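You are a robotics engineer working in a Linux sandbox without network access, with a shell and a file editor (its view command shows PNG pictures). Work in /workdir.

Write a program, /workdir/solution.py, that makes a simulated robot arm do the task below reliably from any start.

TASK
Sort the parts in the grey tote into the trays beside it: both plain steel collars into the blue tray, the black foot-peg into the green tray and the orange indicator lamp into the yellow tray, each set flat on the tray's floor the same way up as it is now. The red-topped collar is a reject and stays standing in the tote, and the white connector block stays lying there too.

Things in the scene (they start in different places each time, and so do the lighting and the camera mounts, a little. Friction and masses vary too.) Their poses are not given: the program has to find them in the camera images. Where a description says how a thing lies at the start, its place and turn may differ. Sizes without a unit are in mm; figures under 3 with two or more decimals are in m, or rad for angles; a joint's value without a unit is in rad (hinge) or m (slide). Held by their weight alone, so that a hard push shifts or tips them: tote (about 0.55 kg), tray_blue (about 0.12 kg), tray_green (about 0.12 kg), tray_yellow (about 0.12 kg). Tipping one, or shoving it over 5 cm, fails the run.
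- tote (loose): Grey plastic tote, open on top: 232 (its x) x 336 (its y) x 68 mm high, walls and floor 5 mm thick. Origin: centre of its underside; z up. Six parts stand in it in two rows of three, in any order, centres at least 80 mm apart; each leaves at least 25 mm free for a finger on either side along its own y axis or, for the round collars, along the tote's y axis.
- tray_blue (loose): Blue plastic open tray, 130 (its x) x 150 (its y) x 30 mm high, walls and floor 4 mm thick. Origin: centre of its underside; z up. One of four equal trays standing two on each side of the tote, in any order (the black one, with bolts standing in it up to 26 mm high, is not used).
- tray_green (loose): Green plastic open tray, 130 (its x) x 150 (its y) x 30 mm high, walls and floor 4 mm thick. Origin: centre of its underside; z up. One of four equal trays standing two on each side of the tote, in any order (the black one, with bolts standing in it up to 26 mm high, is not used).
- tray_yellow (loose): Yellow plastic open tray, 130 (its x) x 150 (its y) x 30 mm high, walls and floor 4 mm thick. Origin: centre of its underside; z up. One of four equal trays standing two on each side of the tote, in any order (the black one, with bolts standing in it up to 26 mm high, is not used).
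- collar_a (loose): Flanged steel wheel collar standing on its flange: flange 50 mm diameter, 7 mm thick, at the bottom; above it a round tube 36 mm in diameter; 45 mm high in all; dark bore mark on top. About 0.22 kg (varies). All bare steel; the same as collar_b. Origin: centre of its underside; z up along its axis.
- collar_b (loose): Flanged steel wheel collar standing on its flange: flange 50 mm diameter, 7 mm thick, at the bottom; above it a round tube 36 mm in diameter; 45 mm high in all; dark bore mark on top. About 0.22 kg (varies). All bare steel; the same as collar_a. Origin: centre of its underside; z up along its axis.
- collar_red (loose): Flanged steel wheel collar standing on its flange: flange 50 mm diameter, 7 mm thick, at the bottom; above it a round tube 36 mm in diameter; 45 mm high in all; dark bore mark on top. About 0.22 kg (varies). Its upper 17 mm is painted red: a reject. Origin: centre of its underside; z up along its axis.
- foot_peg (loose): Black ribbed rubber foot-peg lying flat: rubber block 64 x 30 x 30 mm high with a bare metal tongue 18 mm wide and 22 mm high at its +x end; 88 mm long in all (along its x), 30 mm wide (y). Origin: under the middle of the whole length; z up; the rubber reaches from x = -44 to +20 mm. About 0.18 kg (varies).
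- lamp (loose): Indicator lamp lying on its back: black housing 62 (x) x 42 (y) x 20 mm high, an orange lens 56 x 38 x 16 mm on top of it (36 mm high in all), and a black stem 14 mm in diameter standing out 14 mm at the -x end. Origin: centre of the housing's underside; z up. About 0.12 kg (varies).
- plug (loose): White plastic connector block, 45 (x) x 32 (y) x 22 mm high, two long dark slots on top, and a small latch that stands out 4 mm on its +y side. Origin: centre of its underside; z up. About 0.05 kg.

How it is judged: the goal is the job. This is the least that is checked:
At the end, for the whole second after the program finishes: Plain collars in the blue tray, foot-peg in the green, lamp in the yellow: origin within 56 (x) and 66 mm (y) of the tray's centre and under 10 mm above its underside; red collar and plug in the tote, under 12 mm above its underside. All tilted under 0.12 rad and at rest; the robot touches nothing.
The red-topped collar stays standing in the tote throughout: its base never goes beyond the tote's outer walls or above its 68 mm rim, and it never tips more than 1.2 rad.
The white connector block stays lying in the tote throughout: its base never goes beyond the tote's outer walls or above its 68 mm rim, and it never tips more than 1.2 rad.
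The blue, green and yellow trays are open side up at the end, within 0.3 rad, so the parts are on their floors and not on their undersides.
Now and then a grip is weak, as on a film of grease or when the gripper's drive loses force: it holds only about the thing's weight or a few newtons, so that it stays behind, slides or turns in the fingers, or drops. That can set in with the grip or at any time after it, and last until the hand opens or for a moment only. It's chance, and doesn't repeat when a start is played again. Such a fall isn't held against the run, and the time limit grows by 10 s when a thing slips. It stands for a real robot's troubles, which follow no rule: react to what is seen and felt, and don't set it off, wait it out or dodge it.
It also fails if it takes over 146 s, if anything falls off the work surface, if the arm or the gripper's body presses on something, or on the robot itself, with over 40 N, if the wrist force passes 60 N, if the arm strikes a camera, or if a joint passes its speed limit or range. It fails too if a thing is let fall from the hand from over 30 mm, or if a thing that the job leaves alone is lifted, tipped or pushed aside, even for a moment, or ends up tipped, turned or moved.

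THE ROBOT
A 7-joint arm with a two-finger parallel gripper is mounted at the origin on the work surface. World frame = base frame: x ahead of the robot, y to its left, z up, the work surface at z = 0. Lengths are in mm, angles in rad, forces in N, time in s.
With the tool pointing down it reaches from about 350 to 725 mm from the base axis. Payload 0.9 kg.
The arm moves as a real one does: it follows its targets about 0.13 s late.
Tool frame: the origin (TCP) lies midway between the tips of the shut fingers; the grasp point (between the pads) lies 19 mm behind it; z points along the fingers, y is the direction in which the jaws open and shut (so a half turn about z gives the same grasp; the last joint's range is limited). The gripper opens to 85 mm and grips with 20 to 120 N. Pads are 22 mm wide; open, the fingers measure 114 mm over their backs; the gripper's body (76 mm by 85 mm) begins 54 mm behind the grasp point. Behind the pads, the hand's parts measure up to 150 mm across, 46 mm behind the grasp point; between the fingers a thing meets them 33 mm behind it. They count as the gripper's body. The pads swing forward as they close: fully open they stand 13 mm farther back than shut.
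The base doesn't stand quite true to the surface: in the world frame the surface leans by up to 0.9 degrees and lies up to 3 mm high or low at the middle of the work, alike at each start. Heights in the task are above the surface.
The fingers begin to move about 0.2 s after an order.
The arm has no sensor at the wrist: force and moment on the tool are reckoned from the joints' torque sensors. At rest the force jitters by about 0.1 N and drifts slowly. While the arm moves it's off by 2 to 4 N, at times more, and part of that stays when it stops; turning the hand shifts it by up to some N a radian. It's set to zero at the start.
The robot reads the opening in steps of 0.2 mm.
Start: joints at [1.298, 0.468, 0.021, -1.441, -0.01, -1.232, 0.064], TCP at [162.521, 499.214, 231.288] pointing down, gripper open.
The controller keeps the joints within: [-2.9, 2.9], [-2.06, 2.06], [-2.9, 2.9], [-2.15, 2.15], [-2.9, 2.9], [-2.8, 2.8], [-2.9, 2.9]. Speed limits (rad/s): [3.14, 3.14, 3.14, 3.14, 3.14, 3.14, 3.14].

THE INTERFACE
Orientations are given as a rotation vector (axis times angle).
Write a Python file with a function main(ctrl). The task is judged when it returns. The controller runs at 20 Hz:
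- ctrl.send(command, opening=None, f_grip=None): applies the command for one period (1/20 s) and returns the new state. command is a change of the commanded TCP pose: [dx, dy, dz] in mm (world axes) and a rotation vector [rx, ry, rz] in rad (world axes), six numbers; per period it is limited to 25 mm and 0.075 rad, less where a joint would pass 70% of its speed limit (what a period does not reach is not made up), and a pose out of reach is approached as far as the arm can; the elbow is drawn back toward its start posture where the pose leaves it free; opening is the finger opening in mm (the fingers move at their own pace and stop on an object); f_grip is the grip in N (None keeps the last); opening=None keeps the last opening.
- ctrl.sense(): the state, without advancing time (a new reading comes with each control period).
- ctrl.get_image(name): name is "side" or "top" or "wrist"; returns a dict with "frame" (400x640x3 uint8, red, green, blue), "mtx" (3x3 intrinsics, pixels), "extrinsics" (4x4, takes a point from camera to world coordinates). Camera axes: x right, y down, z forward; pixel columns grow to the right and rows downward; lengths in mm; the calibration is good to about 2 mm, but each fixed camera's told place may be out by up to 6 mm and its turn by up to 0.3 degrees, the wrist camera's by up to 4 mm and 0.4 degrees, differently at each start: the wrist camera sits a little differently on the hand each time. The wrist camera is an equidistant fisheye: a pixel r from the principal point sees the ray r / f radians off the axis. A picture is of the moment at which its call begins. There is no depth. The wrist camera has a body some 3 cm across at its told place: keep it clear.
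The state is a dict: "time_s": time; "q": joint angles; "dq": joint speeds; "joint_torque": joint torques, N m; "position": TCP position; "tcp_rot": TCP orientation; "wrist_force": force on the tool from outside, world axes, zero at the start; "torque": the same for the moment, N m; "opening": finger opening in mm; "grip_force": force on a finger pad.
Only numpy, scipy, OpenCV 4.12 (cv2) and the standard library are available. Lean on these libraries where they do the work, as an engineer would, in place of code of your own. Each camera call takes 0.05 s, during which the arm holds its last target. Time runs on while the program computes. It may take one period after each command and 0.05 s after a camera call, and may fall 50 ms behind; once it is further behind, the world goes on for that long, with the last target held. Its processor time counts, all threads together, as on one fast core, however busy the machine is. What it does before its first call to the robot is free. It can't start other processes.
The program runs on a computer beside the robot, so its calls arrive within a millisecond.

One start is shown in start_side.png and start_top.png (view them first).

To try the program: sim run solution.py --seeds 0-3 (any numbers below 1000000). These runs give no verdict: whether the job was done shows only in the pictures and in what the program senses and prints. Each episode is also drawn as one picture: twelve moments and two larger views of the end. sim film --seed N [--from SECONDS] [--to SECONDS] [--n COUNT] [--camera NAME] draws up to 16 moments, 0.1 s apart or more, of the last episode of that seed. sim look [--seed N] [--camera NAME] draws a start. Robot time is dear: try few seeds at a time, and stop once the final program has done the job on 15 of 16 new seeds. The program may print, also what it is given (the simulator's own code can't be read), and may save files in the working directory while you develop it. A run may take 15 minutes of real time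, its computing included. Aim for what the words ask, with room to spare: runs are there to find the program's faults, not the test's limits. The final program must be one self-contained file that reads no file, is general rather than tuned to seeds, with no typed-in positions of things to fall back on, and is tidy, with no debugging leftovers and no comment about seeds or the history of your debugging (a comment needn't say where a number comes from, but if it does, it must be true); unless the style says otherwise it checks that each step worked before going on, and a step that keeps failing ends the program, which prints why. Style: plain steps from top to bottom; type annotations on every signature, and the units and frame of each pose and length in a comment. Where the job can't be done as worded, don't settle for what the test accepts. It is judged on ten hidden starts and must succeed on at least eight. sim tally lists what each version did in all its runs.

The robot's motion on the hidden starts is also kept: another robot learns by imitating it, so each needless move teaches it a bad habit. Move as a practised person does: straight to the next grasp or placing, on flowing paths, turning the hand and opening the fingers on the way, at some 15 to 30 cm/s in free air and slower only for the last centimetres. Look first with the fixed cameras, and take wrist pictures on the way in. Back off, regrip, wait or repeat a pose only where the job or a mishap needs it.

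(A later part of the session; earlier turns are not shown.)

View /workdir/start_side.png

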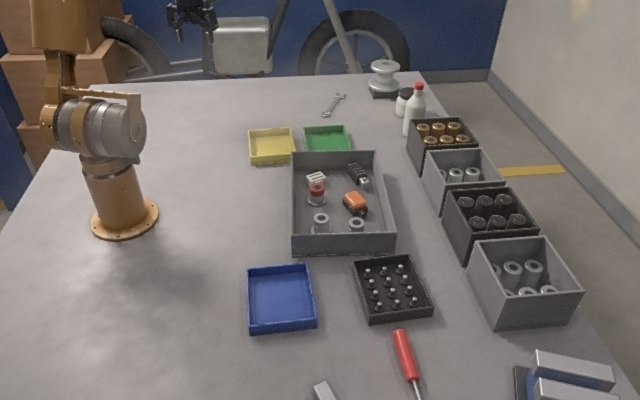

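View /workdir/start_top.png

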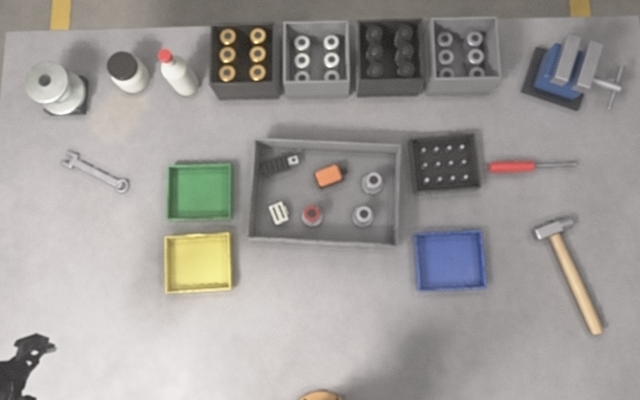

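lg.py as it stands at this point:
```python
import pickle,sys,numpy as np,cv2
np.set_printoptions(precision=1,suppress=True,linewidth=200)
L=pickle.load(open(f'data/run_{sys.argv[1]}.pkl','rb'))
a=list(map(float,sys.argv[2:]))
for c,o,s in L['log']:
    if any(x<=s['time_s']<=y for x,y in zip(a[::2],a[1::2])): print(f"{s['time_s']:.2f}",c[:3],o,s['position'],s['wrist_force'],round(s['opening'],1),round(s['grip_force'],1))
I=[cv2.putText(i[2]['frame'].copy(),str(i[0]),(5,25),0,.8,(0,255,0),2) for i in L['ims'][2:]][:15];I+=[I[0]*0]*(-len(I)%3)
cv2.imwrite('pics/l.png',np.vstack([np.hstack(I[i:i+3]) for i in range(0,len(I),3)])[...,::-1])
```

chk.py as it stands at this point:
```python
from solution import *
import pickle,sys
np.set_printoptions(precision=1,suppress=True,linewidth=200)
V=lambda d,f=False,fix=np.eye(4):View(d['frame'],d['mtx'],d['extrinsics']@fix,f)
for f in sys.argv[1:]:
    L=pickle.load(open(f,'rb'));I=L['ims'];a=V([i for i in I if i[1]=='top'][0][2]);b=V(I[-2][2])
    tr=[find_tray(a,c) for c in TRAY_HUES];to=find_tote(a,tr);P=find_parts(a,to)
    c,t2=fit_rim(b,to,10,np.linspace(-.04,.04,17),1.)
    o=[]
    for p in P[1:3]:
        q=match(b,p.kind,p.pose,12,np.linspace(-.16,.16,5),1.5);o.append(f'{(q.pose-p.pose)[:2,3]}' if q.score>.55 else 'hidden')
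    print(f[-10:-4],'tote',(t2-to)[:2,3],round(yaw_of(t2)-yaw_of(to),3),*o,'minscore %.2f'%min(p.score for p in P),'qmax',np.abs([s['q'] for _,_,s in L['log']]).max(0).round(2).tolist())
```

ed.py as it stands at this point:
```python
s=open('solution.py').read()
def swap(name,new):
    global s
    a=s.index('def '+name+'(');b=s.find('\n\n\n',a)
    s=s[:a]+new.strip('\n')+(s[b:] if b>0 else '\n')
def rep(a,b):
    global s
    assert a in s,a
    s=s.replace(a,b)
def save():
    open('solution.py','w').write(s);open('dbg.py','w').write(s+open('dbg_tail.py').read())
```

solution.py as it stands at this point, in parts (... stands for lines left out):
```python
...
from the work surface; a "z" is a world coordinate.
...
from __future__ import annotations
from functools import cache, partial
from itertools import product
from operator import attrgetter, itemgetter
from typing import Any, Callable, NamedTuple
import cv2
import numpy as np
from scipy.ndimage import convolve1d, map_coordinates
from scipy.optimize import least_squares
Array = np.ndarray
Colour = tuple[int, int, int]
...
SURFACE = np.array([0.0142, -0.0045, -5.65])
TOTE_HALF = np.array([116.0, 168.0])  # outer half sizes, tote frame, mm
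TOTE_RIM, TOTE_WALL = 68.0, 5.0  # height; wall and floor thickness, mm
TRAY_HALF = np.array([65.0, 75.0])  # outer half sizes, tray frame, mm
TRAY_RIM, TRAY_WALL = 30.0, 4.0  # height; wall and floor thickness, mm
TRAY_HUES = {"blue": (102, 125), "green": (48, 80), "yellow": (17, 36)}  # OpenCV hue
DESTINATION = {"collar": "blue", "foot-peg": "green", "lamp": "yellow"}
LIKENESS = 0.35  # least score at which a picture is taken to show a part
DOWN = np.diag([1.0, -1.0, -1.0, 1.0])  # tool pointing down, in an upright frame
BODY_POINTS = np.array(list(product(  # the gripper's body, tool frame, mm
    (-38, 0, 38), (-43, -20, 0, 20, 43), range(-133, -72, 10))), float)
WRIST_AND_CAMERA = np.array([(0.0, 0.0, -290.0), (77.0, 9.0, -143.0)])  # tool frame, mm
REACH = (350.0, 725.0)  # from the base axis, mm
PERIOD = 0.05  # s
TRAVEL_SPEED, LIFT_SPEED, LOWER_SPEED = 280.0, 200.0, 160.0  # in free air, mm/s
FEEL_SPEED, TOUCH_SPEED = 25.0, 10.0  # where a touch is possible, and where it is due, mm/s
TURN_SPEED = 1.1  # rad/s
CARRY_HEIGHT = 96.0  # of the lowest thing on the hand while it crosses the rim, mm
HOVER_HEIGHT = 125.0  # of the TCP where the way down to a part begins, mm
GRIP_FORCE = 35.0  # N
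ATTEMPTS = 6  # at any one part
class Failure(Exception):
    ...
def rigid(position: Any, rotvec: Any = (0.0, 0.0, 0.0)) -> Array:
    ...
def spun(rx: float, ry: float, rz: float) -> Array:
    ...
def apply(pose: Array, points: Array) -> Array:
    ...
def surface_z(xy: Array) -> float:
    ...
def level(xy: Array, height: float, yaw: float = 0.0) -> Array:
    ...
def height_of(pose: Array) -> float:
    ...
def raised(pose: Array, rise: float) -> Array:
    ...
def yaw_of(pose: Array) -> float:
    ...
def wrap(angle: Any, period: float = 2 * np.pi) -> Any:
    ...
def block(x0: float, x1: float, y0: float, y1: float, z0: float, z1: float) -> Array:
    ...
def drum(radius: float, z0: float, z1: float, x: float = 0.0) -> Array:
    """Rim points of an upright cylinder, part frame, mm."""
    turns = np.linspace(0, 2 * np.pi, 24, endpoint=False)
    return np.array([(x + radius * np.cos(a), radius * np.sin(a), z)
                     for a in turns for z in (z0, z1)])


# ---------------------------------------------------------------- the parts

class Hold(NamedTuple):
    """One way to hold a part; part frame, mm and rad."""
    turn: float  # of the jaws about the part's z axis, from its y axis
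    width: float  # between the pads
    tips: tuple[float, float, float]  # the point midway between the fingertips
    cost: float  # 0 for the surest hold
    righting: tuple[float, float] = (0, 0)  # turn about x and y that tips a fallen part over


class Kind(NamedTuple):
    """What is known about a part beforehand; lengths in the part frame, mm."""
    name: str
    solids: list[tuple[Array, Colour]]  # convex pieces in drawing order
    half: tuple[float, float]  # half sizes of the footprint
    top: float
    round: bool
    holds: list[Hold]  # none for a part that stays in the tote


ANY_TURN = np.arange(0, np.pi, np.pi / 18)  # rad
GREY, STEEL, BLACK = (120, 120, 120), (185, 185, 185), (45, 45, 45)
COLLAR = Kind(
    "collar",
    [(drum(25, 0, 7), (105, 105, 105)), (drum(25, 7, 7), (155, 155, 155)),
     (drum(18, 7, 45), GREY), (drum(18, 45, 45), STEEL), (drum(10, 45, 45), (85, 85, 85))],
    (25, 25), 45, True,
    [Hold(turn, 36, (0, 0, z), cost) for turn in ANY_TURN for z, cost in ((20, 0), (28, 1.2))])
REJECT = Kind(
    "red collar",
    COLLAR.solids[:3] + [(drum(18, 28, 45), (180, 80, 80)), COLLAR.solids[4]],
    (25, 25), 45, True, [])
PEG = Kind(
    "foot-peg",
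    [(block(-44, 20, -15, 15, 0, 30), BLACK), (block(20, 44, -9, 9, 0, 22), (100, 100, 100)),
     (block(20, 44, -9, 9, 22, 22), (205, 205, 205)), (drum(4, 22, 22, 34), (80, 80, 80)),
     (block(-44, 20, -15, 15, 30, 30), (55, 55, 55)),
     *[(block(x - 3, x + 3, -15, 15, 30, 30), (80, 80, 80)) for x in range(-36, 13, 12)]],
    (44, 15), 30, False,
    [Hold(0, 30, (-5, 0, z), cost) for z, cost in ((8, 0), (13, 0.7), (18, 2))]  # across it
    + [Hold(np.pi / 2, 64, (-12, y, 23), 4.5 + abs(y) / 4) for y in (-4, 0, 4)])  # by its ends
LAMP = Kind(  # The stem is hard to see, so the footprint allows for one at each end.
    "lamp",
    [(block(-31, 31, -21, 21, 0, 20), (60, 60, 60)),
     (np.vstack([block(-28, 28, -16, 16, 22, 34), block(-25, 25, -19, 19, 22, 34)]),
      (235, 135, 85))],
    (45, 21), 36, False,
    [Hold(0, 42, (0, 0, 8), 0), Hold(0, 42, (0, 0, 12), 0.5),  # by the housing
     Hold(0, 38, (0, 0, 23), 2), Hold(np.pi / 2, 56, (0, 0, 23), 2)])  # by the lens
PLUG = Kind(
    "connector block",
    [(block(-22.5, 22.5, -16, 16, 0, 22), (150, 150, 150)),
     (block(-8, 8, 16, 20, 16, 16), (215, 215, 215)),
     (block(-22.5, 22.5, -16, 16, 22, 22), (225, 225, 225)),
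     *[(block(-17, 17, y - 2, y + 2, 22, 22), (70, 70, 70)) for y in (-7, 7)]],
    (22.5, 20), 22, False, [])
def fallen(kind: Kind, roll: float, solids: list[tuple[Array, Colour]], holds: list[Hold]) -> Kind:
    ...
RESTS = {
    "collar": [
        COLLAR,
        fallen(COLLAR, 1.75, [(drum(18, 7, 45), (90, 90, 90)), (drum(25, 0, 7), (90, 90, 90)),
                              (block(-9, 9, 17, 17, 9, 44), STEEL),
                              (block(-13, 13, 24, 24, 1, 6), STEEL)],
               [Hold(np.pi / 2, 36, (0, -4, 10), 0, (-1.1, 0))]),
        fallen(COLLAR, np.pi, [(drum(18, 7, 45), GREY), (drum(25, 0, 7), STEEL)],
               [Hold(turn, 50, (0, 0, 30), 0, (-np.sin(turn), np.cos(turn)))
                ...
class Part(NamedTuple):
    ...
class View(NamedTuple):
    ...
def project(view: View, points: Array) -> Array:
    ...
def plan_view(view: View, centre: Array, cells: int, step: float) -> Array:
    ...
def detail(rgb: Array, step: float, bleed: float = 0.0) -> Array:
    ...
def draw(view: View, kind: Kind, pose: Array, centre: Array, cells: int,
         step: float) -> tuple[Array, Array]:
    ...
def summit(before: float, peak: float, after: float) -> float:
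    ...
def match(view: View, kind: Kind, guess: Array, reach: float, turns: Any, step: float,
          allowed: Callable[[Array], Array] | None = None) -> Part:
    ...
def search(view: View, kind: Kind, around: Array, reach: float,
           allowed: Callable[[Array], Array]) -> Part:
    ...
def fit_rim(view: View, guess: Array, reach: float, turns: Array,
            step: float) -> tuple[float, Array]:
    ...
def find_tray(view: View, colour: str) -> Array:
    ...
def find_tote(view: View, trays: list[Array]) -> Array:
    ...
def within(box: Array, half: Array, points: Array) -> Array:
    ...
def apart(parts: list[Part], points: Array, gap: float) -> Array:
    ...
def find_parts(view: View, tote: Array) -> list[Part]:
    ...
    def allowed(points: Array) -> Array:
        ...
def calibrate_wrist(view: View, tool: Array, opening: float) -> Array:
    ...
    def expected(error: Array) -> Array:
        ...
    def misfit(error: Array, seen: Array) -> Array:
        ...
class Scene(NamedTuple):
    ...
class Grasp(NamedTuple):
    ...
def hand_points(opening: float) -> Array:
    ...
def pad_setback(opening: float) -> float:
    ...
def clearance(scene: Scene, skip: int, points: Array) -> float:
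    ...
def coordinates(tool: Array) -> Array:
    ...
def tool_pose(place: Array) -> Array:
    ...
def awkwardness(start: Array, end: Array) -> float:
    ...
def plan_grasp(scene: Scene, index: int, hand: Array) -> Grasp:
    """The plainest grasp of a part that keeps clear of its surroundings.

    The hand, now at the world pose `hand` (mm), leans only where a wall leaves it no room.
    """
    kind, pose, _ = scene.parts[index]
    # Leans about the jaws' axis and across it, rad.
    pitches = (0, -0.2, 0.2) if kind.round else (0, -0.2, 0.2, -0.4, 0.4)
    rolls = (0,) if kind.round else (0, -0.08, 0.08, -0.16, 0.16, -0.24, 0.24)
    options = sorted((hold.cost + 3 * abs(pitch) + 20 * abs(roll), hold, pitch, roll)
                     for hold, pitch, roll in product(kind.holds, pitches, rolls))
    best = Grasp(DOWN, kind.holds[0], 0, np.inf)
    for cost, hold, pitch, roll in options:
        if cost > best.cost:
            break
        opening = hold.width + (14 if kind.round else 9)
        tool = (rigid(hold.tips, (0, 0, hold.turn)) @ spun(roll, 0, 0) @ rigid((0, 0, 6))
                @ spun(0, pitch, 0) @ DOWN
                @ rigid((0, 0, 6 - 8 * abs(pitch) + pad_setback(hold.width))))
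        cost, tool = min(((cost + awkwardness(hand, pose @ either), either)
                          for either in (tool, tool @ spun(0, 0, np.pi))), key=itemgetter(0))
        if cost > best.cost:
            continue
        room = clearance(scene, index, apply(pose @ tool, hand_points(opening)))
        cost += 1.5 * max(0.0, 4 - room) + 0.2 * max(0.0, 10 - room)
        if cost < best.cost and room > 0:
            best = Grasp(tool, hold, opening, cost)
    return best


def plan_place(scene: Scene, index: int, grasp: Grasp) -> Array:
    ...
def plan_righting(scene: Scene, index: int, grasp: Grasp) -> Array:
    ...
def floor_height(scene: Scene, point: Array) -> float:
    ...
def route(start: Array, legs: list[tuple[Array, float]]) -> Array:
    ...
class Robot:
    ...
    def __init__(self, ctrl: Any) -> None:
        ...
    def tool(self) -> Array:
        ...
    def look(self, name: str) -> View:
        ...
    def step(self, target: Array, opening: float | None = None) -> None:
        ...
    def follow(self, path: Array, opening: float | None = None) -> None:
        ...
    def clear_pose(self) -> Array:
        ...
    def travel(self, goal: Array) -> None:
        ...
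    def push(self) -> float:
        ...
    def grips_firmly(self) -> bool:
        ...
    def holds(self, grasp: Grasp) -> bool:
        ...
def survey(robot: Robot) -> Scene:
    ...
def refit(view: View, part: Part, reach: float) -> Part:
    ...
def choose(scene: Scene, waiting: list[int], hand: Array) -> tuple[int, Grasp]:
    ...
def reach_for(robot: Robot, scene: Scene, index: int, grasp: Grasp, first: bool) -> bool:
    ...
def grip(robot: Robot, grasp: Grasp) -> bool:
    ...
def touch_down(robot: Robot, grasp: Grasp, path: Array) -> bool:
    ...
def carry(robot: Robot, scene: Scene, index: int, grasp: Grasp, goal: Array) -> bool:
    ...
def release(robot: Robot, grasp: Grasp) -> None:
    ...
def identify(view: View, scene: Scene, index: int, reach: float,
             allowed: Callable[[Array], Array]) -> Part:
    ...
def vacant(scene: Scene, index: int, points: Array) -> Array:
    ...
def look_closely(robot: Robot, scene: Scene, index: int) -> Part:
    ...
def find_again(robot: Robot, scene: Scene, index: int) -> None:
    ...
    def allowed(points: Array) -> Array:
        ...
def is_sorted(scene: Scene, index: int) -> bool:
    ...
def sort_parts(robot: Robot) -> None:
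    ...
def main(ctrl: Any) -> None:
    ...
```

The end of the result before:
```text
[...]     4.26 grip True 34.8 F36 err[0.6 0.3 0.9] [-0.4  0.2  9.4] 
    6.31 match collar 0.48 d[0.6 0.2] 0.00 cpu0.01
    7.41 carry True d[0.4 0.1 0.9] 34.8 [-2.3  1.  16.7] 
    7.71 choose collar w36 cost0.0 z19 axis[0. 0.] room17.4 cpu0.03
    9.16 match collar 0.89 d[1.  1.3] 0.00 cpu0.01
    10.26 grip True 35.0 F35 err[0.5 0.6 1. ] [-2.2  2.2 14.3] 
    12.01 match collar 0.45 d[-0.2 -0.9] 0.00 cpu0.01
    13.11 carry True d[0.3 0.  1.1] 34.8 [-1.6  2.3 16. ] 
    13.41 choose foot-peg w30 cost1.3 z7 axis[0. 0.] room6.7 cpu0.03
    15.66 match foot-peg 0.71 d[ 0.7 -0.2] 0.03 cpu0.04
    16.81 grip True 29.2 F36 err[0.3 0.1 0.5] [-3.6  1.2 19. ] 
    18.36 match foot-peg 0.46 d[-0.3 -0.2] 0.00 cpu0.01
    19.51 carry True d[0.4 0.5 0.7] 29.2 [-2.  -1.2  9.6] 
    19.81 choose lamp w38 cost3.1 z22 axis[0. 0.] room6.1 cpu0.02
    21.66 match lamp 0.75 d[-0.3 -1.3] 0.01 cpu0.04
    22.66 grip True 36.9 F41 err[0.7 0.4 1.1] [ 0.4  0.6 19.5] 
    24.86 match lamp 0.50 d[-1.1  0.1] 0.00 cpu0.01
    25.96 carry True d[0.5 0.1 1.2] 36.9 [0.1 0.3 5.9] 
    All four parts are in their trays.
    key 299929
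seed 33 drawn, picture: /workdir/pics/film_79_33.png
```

```bash
cd /workdir; python3 lg.py 285225 23.4 24.3; echo; python3 lg.py 291411 22.6 23.2; python3 chk.py data/run_{306980,285225,302422,291411,299929}.pkl; python3 - <<'E'
import pickle,cv2,numpy as np
R=[]
for k in (306980,285225,302422,291411):
    I=pickle.load(open(f'data/run_{k}.pkl','rb'))['ims']
    if k==285225: del I[-3]
    R.append(np.hstack([i[2]['frame'] for i in I[-4:-2]+I[-1:]]))
cv2.imwrite('pics/l2.png',np.vstack(R)[...,::-1])
E
```

View /workdir/pics/l2.png

```text
23.42 [-0.2 -0.  -2.9] None [539.6 177.7  38.6] [-0.4 -0.5 -0.7] 73.1 0.0
23.47 [-0.1 -0.  -2.1] None [539.3 177.6  34.6] [-0.5 -0.6 -0.1] 73.1 0.0
23.52 [-0.1 -0.  -1.3] None [539.1 177.6  31.4] [-0.4 -0.3 -0.3] 73.1 0.0
23.57 [-0.  -0.  -0.7] None [538.9 177.5  29. ] [ 0.2 -0.8 -0.4] 73.1 0.0
23.62 [-0.  -0.  -0.2] 0 [539.6 177.5  27.7] [ 0.8 -0.9  5.6] 73.1 3.0
23.67 [-0. -0. -0.] 0 [540.3 177.5  27.3] [ 0.3 -0.8  4.7] 73.1 2.4
23.72 [0. 0. 0.] 0 [540.5 177.5  27.2] [ 0.8 -0.8  5.9] 73.1 2.9
23.77 [0. 0. 0.] 0 [540.7 177.5  27. ] [ 0.8 -0.5  6. ] 73.1 3.1
23.82 [0. 0. 0.] 0 [542.1 177.3  27.5] [-4.4 -2.2 36.8] 67.6 30.5
23.87 [0.  0.  0.1] None [541.1 177.2  28.4] [-11.7  -4.5  39.5] 64.2 32.3
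23.92 [0.  0.  0.3] None [541.  177.3  28.9] [-6.4 -2.2 36.8] 62.7 35.7
23.97 [0.  0.  0.9] None [541.  177.3  28.9] [-8.6 -3.1 35.6] 62.7 35.8
24.02 [0.  0.  1.8] None [541.  177.3  29. ] [-9.2 -3.3 32.8] 62.7 35.4
24.07 [0.  0.  3.3] None [541.  177.3  29.2] [-7.1 -2.8 25.1] 62.5 35.1
24.12 [0. 0. 5.] None [540.9 177.3  29.5] [-3.4 -1.7 11.9] 62.2 39.7
24.17 [0.  0.  6.7] None [540.5 177.1  30.3] [ 0.  -0.8 -3.4] 61.7 40.3
24.22 [0.  0.  8.2] None [538.4 177.   32.5] [-0.5 -0.7 -3.9] 61.7 39.4
24.27 [0.  0.  9.2] None [536.2 176.8  37.2] [-0.2 -1.3 -3.3] 61.7 39.3

22.63 [-0.   0.  -0.3] 0 [455.6 -12.6  26. ] [-0.8  1.9 -0.2] 73.1 0.0
22.68 [-0.   0.  -0.1] 0 [455.5 -12.9  24.6] [-1.3  1.7  0.1] 73.1 0.0
22.73 [0. 0. 0.] 0 [455.4 -13.1  23.9] [-1.2  1.6 -0.3] 73.1 0.0
22.78 [0. 0. 0.] 0 [455.3 -13.4  23.6] [-1.4  1.8 -0.2] 73.1 0.0
22.83 [0. 0. 0.] 0 [454.7 -13.6  23.5] [-11.7   2.3  25.9] 67.2 13.6
22.88 [0. 0. 0.] 0 [454.1 -14.   24. ] [-5.4  7.3 34.8] 65.0 29.3
22.93 [ 0.  -0.   0.1] None [454.1 -13.9  24. ] [-4.6  6.8 35.1] 65.0 29.7
22.98 [0.  0.  0.3] None [454.1 -14.   24. ] [-4.1  7.2 34.5] 65.0 29.5
23.03 [0.  0.  0.9] None [454.1 -14.   24. ] [-4.   7.7 33.7] 65.0 29.2
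23.08 [0.  0.  1.8] None [454.1 -14.   24. ] [-4.2  7.9 31.4] 65.0 28.5
23.13 [0.  0.  3.3] None [455.1 -14.3  24.8] [-3.5  6.6 25.5] 62.5 50.4
23.18 [0. 0. 5.] None [455.1 -14.4  25.3] [-0.2  3.7 -0.8] 62.0 44.7
306980 tote [0. 0.] 0.005 [ 0.4 -0.4] [ 0.3 -0.3] minscore 0.66 qmax [1.3, 1.04, 0.28, 1.94, 0.46, 1.25, 1.77]
285225 tote [0. 0.] 0.0 [-0.1  0.2] [0.4 0.4] minscore 0.70 qmax [1.3, 1.1, 0.2, 1.74, 0.25, 1.27, 1.7]
302422 tote [ 1.  -0.1] -0.01 [ 0.3 -0.5] [-0.  -1.2] minscore 0.76 qmax [1.3, 0.93, 0.75, 1.96, 0.18, 1.23, 1.63]
291411 tote [1.1 0.9] 0.005 [0.2 0.1] [0.2 0.1] minscore 0.71 qmax [1.3, 0.94, 0.23, 1.89, 0.33, 1.39, 1.54]
299929 tote [0. 0.] 0.005 [-0.2  0.3] [ 0. -0.] minscore 0.56 qmax [1.3, 0.97, 0.22, 2.02, 0.15, 1.23, 1.37]
```

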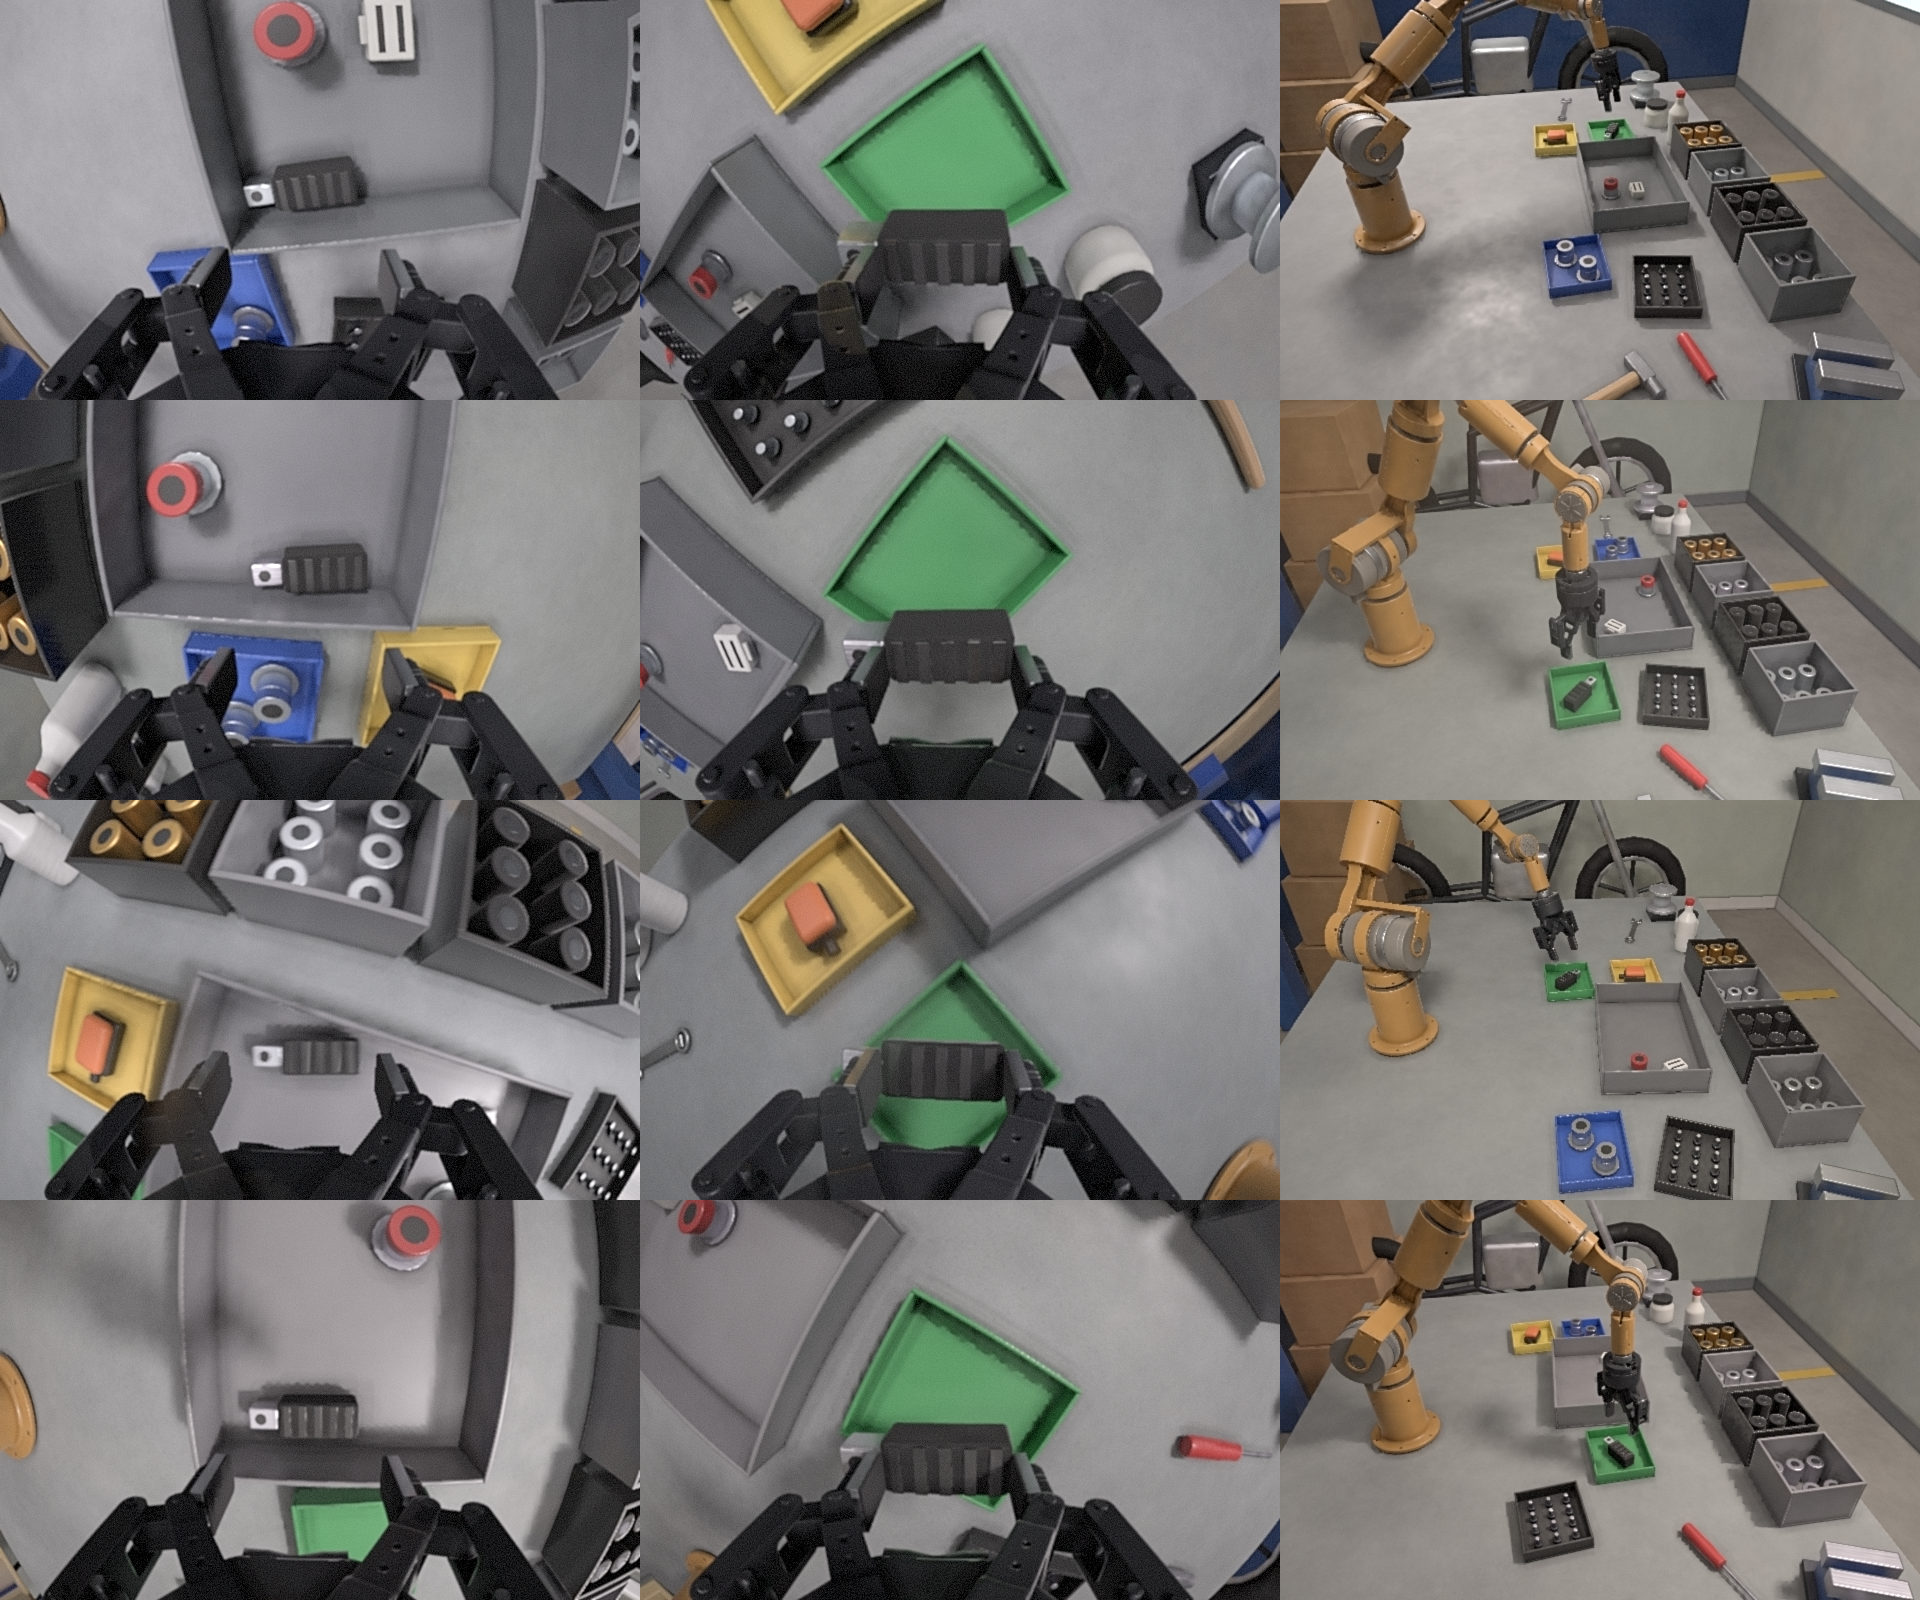

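```bash
cd /workdir; cat > t10.py <<'E'
from solution import *
import pickle,glob
np.set_printoptions(precision=2,suppress=True,linewidth=200)
V=lambda d,f=False,fix=np.eye(4):View(d['frame'],d['mtx'],d['extrinsics']@fix,f)
s0=pickle.load(open('data/s0.pkl','rb'))['s'];T0=rigid(s0['position'],s0['tcp_rot'])
TG=PEG._replace(solids=PEG.solids[2:4],top=22);RB=PEG._replace(solids=PEG.solids[:1]+PEG.solids[4:])
for f in sorted(glob.glob('data/run_*')):
    L=pickle.load(open(f,'rb'));I=L['ims'];a=V(I[1][2]);fix=calibrate_wrist(V(I[0][2],1),T0,85.4)
    to=find_tote(a,[find_tray(a,c) for c in TRAY_HUES]);P=find_parts(a,to);o=[]
    for K,p,pt in((TG,P[5],(33,0,22)),(RB,P[5],(-12,0,30)),(PLUG,P[2],(0,0,22))):
        A=np.zeros((3,3));B=np.zeros(3);n=0
        for t,_,im in I[2:-2]:
            v=V(im,1,fix)
            if np.linalg.norm((v.pose-p.pose)[:2,3])>200: continue
            q=refit(v,p,14)
            if q.score<.55: continue
            q=match(v,K,q.pose,6,[0.],1.);r=apply(q.pose,np.array(pt))-v.pose[:3,3];r/=np.linalg.norm(r);M=np.eye(3)-np.outer(r,r);A+=M;B+=M@v.pose[:3,3];n+=1
        if n>2 and np.linalg.eigvalsh(A)[0]>.1: x=np.linalg.solve(A,B);o.append(x[2]-surface_z(x)-5)
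        else: o.append(np.nan)
    print(np.array(o))
E
python3 t10.py
```

```text
[26.3  31.89 24.55]
[26.37 33.7  22.81]
[  nan   nan 23.63]
[27.86 33.46 18.37]
[26.94 32.29 17.93]
[25.37 32.57 21.73]
[  nan   nan 24.21]
[24.99 29.91   nan]
[nan nan nan]
[  nan   nan 20.92]
[25.82 30.63 21.4 ]
[  nan   nan 22.71]
[  nan   nan 24.09]
[28.64 34.5    nan]
[26.1  33.81   nan]
[nan nan nan]
[25.32 30.84   nan]
[nan nan nan]
[  nan   nan 22.69]
[  nan   nan 23.26]
```

```bash
cd /workdir; python3 - <<'E'
from ed import *
rep("block(20, 44, -9, 9, 0, 22)","block(20, 44, -9, 9, 4, 26)");rep("block(20, 44, -9, 9, 22, 22)","block(20, 44, -9, 9, 26, 26)");rep("drum(4, 22, 22, 34)","drum(4, 26, 26, 34)");rep("x + 3, -15, 15, 30, 30","x + 3, -15, 15, 31, 31")
rep("(-12, y, 23), 4.5 +","(-12, y, 25), 6 +")
rep("in product(kind.holds, pitches, rolls))","in product(kind.holds, pitches, rolls)\n                     if roll == 0 or hold.width < 50)")
save()
E
sim run dbg.py --seeds 39 | tail -n 9; sim run dbg.py --seeds 23 | tail -n 9;  (cat dbg.py; echo "SALT=0;DUR=4"; cat inj.py) > drop.py; sim run drop.py --seeds 8-13 | grep -v -E "grip True|carry True|drawn|match.* 0\.[6-9][0-9] d"
```

```text
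    21.36 choose foot-peg w64 cost13.0 z21 axis[ 0.  11.4] room1.2 cpu0.07
    22.76 match foot-peg 0.79 d[ 1.1 -0.6] 0.05 cpu0.02
    23.81 grip True 62.2 F33 err[0.5 0.4 1.2] [-3.1 -0.8 22.7] 
    26.26 match foot-peg 0.34 d[ 2.5 -1.4] 0.00 cpu0.01
    27.26 carry True d[ 0.4 -0.2  1.8] 61.1 [ 1.  -0.6  8.7] 
    All four parts are in their trays.
    key 285225
seed 39 drawn, picture: /workdir/pics/film_80_39.png
1 run
    19.43 choose foot-peg w64 cost6.2 z19 axis[0. 0.] room14.7 cpu0.05
    21.73 match foot-peg 0.72 d[ 1.6 -1.8] -0.05 cpu0.03
    22.78 grip True 62.5 F32 err[ 0.3 -0.2  1.3] [-5.8  4.2 25.5] 
    24.23 match foot-peg 0.42 d[1.6 3. ] 0.00 cpu0.01
    25.23 carry True d[0.4 0.  1.9] 61.9 [-1.6 -0.1  9.1] 
    All four parts are in their trays.
    key 291411
seed 23 drawn, picture: /workdir/pics/film_81_23.png
1 run
seed 8: ran (38.86 s, 1.81 s of it while the program computed)
  peaks (forces smoothed over 0.04 s; joint_speed as a share of its limit): {'wrist_N': 24.96, 'joint_speed': 0.29}
  printed:
    0 choose collar w36 cost0.0 z19 axis[0. 0.] room15.1 cpu0.03
    7.55 choose foot-peg w30 cost0.4 z7 axis[0. 0.] room17.5 cpu0.02
    INJECT 17
    The foot-peg has slipped out of the fingers.
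    11.8 carry False d[ 51.5 168.2  92.9] 18.3 [-1.2  4.  -0. ] 
    15.25 identify T rest3 0.65 [464.8 -61.8] 1.62 
    18.93 identify W rest0 0.56 [462.2 -60.8] 1.60 
    18.93 find_again foot-peg 0.56 [462.2 -60.8   6.2] up[ 0. -0.  1.] 
    18.93 choose collar w36 cost1.0 z19 axis[0. 0.] room8.8 cpu0.10
    23.96 match collar 0.44 d[ 1.  -0.2] 0.00 cpu0.01
    25.21 choose lamp w38 cost2.6 z22 axis[0. 0.] room7.2 cpu0.06
    29.86 match lamp 0.45 d[-1.2 -0.4] 0.00 cpu0.01
    31.26 choose foot-peg w64 cost6.7 z21 axis[ 0.  11.4] room10.9 cpu0.05
    35.41 match foot-peg 0.40 d[-0.2 -0.2] 0.00 cpu0.01
    All four parts are in their trays.
    key 300844
seed 9: ran (40.67 s, 1.62 s of it while the program computed)
  peaks (forces smoothed over 0.04 s; joint_speed as a share of its limit): {'wrist_N': 46.16, 'joint_speed': 0.32}
  printed:
    0 choose collar w36 cost0.0 z19 axis[0. 0.] room13.1 cpu0.06
    The grip on the collar has gone weak: putting it back.
    5.1 carry False d[150.2 329.8   2.3] 35.6 [-0.5  0.9  0.1] 
    6.35 identify W rest0 0.89 [543.7  94.1] 0.00 
    6.35 find_again collar 0.89 [543.7  94.1   6.6] up[ 0. -0.  1.] 
    6.35 choose collar w36 cost0.0 z19 axis[0. 0.] room13.0 cpu0.06
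    INJECT 20
    The collar has slipped out of the fingers.
    9.4 carry False d[ 81.  176.8  93.4] 24.0 [-0.1 -0.3 -1.3] 
    12.75 identify T rest1 0.46 [522.1 -63.7] 2.03 
    16.16 identify W rest1 0.61 [524.9 -64.4] 1.90 
    16.16 find_again collar 0.61 [524.9 -64.4   7.1] up[ 0. -0.  1.] 
    16.16 choose collar w36 cost0.3 z19 axis[0. 0.] room10.9 cpu0.14
    20.23 match collar 0.47 d[-0.8 -0.5] 0.00 cpu0.01
    21.68 choose lamp w42 cost6.6 z6 axis[ 0.  13.6] room4.0 cpu0.13
    26.96 match lamp 0.54 d[ 0.6 -2.8] 0.00 cpu0.01
    28.21 choose foot-peg w64 cost13.4 z23 axis[ -0.  -22.3] room2.7 cpu0.09
    34.16 match foot-peg 0.47 d[-0.3  0.3] 0.00 cpu0.01
    35.51 choose collar w36 cost12.8 z11 axis[ 13.3 -11.4] room0.6 cpu0.03
    37.06 match collar 0.53 d[-2.1  8.1] -0.01 cpu0.03
    39.11 identify W rest1 0.63 [523.9 -54.5] 1.77 
    39.11 find_again collar 0.63 [523.9 -54.5   7. ] up[ 0. -0.  1.] 
    Stopped: there is no room for the fingers at the collar.
    key 279141
seed 10: ran (43.35 s, 2.2 s of it while the program computed)
  peaks (forces smoothed over 0.04 s; joint_speed as a share of its limit): {'wrist_N': 50.87, 'joint_speed': 0.44}
  printed:
    0 choose collar w36 cost0.2 z19 axis[0. 0.] room12.3 cpu0.04
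    6.22 match collar 0.29 d[2.3 1.6] 0.00 cpu0.01
    7.12 carry False d[0.3 0.6 4.2] 34.7 [-3.3 -2.8 20.8] 
    8.32 identify W rest0 0.87 [308.3 401. ] 0.00 
    8.32 find_again collar 0.87 [308.3 401.    0.9] up[ 0. -0.  1.] 
    8.32 choose collar w36 cost0.0 z19 axis[0. 0.] room25.9 cpu0.03
    13.39 match collar 0.31 d[ 0.2 -0.3] 0.00 cpu0.01
    14.74 choose lamp w42 cost1.5 z8 axis[-11.4   0. ] room6.8 cpu0.02
    INJECT 29
    The lamp has slipped out of the fingers.
    20.04 carry False d[  13.3 -112.8   96.3] 30.1 [-0.1  0.1 -0. ] 
    22.54 identify T rest0 0.75 [552.7 217.3] -0.11 
    25.72 identify W rest2 0.56 [546.7 184.3] 3.05 
    25.72 find_again lamp 0.56 [546.7 184.3   6.3] up[ 0. -0.  1.] 
    25.72 choose lamp w36 cost0.8 z23 axis[0. 0.] room9.8 cpu0.00
    27.61 match lamp 0.45 d[5.2 9.7] -0.00 cpu0.02
    29.41 identify W rest0 0.72 [551.2 216.3] 3.04 
    29.41 find_again lamp 0.72 [551.2 216.3   6.2] up[ 0. -0.  1.] 
    29.41 choose foot-peg w30 cost0.7 z7 axis[0. 0.] room10.6 cpu0.02
    33.7 match foot-peg 0.48 d[ 0.7 -0.2] 0.00 cpu0.01
    35.1 choose lamp w56 cost2.9 z19 axis[0. 0.] room6.7 cpu0.02
    37.4 match lamp 0.51 d[-0.1 -5. ] 0.03 cpu0.04
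    39.85 match lamp 0.52 d[0.1 2.7] 0.00 cpu0.01
    All four parts are in their trays.
    key 305505
seed 11: ran (108.58 s, 8.83 s of it while the program computed)
  peaks (forces smoothed over 0.04 s; joint_speed as a share of its limit): {'wrist_N': 40.91, 'joint_speed': 0.7}
  printed:
    0 choose collar w36 cost0.4 z19 axis[0. 0.] room14.8 cpu0.02
    7.78 choose collar w36 cost0.0 z19 axis[0. 0.] room12.2 cpu0.01
    13.08 choose lamp w42 cost0.9 z6 axis[0. 0.] room7.8 cpu0.00
    INJECT 27
    The lamp has slipped out of the fingers.
    17.78 carry False d[21.8 44.4 94.7] 30.1 [-0.2  0.4  0.8] 
    21.98 identify T rest0 0.46 [ 553.1 -331.5] 1.61 
    26.64 identify W rest3 0.36 [ 570.3 -328.1] -1.57 
    26.64 find_again lamp 0.36 [ 570.3 -328.1    7.9] up[ 0. -0.  1.] 
    26.64 choose foot-peg w30 cost1.6 z7 axis[0. 0.] room8.2 cpu0.02
    31.82 match foot-peg 0.42 d[-2.7  1.9] 0.00 cpu0.01
    33.37 choose lamp w42 cost6.7 z22 axis[0.  9.1] room2.9 cpu0.02
    36.02 match lamp 0.36 d[-15. -16.] 0.01 cpu0.03
    37.67 identify W rest3 0.45 [ 544.8 -332.9] -3.09 
    41.75 identify T rest3 0.49 [ 418.6 -451.9] -1.72 
    46.71 identify W rest3 0.47 [ 416.5 -452.3] -1.70 
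    46.71 find_again lamp 0.47 [ 416.5 -452.3    2.3] up[ 0. -0.  1.] 
    46.71 choose lamp w42 cost12.6 z24 axis[-11.4 -13.3] room1.5 cpu0.03
    50.05 match lamp 0.40 d[ -3.8 -17.7] -0.03 cpu0.03
    51.75 grip False 0.0 F1 err[ 0.2 -2.2 -0.4] [-0.3  0.9  2.3] 
    53.4 identify W rest3 0.50 [ 412.8 -470.8] -1.73 
    57.58 identify T rest3 0.55 [ 294.  -442.4] -1.74 
    62.11 identify W rest3 0.47 [ 293.9 -439. ] -1.73 
    62.11 find_again lamp 0.47 [ 293.9 -439.     4.5] up[ 0. -0.  1.] 
    62.11 choose lamp w42 cost6.5 z22 axis[ 0.  -9.1] room3.8 cpu0.02
    65.48 match lamp 0.49 d[-1.4 -6.3] -0.01 cpu0.02
    67.13 grip False 0.0 F0 err[-4.5 28.8  2. ] [0.2 2.7 1. ] 
    68.63 identify W rest3 0.52 [ 290.4 -444.2] 1.42 
    72.83 identify T rest3 0.55 [ 294.3 -440.2] 1.40 
    77.65 identify W rest3 0.51 [ 294.9 -439.4] 1.41 
    77.65 find_again lamp 0.51 [ 294.9 -439.4    4.5] up[ 0. -0.  1.] 
    77.65 choose lamp w42 cost6.9 z22 axis[0.  9.1] room3.6 cpu0.02
    81.02 match lamp 0.47 d[-2.1 -4.2] 0.00 cpu0.04
    82.32 grip False 2.6 F37 err[-2.   8.5 -2. ] [ 1.  -0.5  2.2] 
    83.82 identify W rest3 0.51 [ 310.2 -452.2] -1.83 
    87.95 identify T rest3 0.54 [ 314.9 -451.3] -1.85 
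    92.86 identify W rest3 0.51 [ 322.5 -462.5] -0.24 
    92.86 find_again lamp 0.51 [ 322.5 -462.5    5. ] up[ 0. -0.  1.] 
    92.86 choose lamp w42 cost5.1 z22 axis[ 0.  -9.1] room5.0 cpu0.02
    95.01 match lamp 0.50 d[ 0.2 -5.2] -0.03 cpu0.04
    96.31 grip False 3.9 F32 err[  2.  -24.2  -7.1] [-3.5  2.   1.8] 
    97.76 identify W rest3 0.46 [ 328.6 -467.9] -0.49 
    102.06 identify T rest3 0.51 [ 325.9 -447.9] -2.06 
    106.85 identify W rest3 0.52 [ 329.  -462.6] 2.67 
    106.85 find_again lamp 0.52 [ 329.  -462.6    5.1] up[ 0. -0.  1.] 
    106.85 choose lamp w42 cost5.4 z22 axis[0.  9.1] room4.4 cpu0.01
    Stopped: 6 attempts at the lamp have failed.
    key 275659
seed 12: ran (30.92 s, 1.17 s of it while the program computed)
  peaks (forces smoothed over 0.04 s; joint_speed as a share of its limit): {'wrist_N': 21.34, 'joint_speed': 0.43}
  printed:
    0 choose collar w36 cost0.4 z19 axis[0. 0.] room14.5 cpu0.02
    INJECT 21
    The collar has slipped out of the fingers.
    5.67 carry False d[ 33.6 -63.5  95. ] 24.0 [-1.2  0.7 -0.8] 
    7.88 identify T rest1 0.48 [465.6 336.6] -2.88 
    10.12 identify W rest1 0.62 [465.2 351.5] 0.29 
    10.12 find_again collar 0.62 [465.2 351.5   3.4] up[ 0. -0.  1.] 
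    10.12 choose lamp w42 cost0.6 z6 axis[0. 0.] room12.1 cpu0.04
    14.57 match lamp 0.49 d[-0.8 -0.5] 0.00 cpu0.01
    15.92 choose collar w36 cost0.0 z19 axis[0. 0.] room10.7 cpu0.03
    21.42 match collar 0.46 d[ 0.3 -0.5] 0.00 cpu0.01
    22.82 choose foot-peg w30 cost1.2 z7 axis[0. 0.] room8.4 cpu0.02
    28.07 match foot-peg 0.37 d[0.6 0.3] 0.00 cpu0.01
    Stopped: there is no room for the fingers at the collar.
    key 288516
seed 13: ran (59.23 s, 2.68 s of it while the program computed)
  peaks (forces smoothed over 0.04 s; joint_speed as a share of its limit): {'wrist_N': 22.91, 'joint_speed': 0.64}
  printed:
    0 choose collar w36 cost0.2 z19 axis[0. 0.] room11.9 cpu0.08
    INJECT 23
    The collar has slipped out of the fingers.
    5.66 carry False d[  59.3 -127.3   96.1] 24.0 [ 1.   1.4 -0.5] 
    7.71 identify T rest1 0.55 [283.5 229.8] -2.13 
    9.84 identify W rest1 0.62 [282.4 230.3] -2.25 
    9.84 find_again collar 0.62 [282.4 230.3  -2.7] up[ 0. -0.  1.] 
    9.84 choose collar w36 cost1.3 z11 axis[ -0.  -11.4] room57.8 cpu0.06
    11.43 match collar 0.53 d[-2.5 -1.7] 0.02 cpu0.02
    14.78 match collar 0.50 d[ 0.8 -5.1] 0.00 cpu0.00
    Feeling for the floor with the collar.
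    17.18 carry False d[8.1 0.7 1.9] 34.8 [ 2.  -3.1 -1.1] 
    20.38 identify W rest2 0.31 [333.2  51. ] 0.00 
    22.53 identify T rest0 0.86 [331.8  42.8] 0.00 
    25.27 identify W rest0 0.91 [331.8  43. ] 0.00 
    25.27 find_again collar 0.91 [331.8  43.   -1.1] up[ 0. -0.  1.] 
    25.27 choose collar w36 cost1.0 z21 axis[-9.9 -5.7] room25.9 cpu0.08
    29.85 match collar 0.44 d[-1.9 -1.7] 0.00 cpu0.00
    30.9 carry False d[8.4 0.5 6.6] 34.5 [-0.3  0.3  8.4] 
    32.15 identify W rest0 0.91 [344.6 427.8] 0.00 
    32.15 find_again collar 0.91 [344.6 427.8   1.3] up[ 0. -0.  1.] 
    32.15 choose foot-peg w30 cost0.9 z7 axis[0. 0.] room13.9 cpu0.06
    37.1 match foot-peg 0.38 d[-4.5  3.2] 0.00 cpu0.01
    Feeling for the floor with the foot-peg.
    39.2 carry False d[8.3 0.2 5.3] 29.0 [ 0.4  4.5 17.6] 
    40.45 identify W rest0 0.83 [ 541.9 -182.4] -0.49 
    40.45 find_again foot-peg 0.83 [ 541.9 -182.4    6.9] up[ 0. -0.  1.] 
    40.45 choose collar w36 cost1.6 z21 axis[-8.7  7.3] room5.5 cpu0.05
    45.15 match collar 0.57 d[-1.2 -0.3] 0.00 cpu0.01
    46.25 carry False d[7.8 1.2 6.4] 34.5 [4.5 1.2 7.7] 
    47.5 identify W rest0 0.91 [384.6 379. ] 0.00 
    47.5 find_again collar 0.91 [384.6 379.    2.1] up[ 0. -0.  1.] 
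    47.5 choose lamp w56 cost2.6 z19 axis[0. 0.] room7.3 cpu0.01
    50.61 identify W rest0 0.72 [595.2 196.9] -2.18 
    50.61 find_again lamp 0.72 [595.2 196.9   6.9] up[ 0. -0.  1.] 
    50.61 choose lamp w56 cost2.3 z19 axis[0. 0.] room8.6 cpu0.01
    53.92 match lamp 0.35 d[-2.3  4.3] 0.00 cpu0.01
    Feeling for the floor with the lamp.
    55.98 carry False d[8.6 0.1 7. ] 54.8 [ 1.1  0.6 12.4] 
    57.17 identify W rest0 0.70 [525.8 408.1] -2.18 
    57.17 find_again lamp 0.70 [525.8 408.1   4. ] up[ 0. -0.  1.] 
    All four parts are in their trays.
    key 303035
6 run
```

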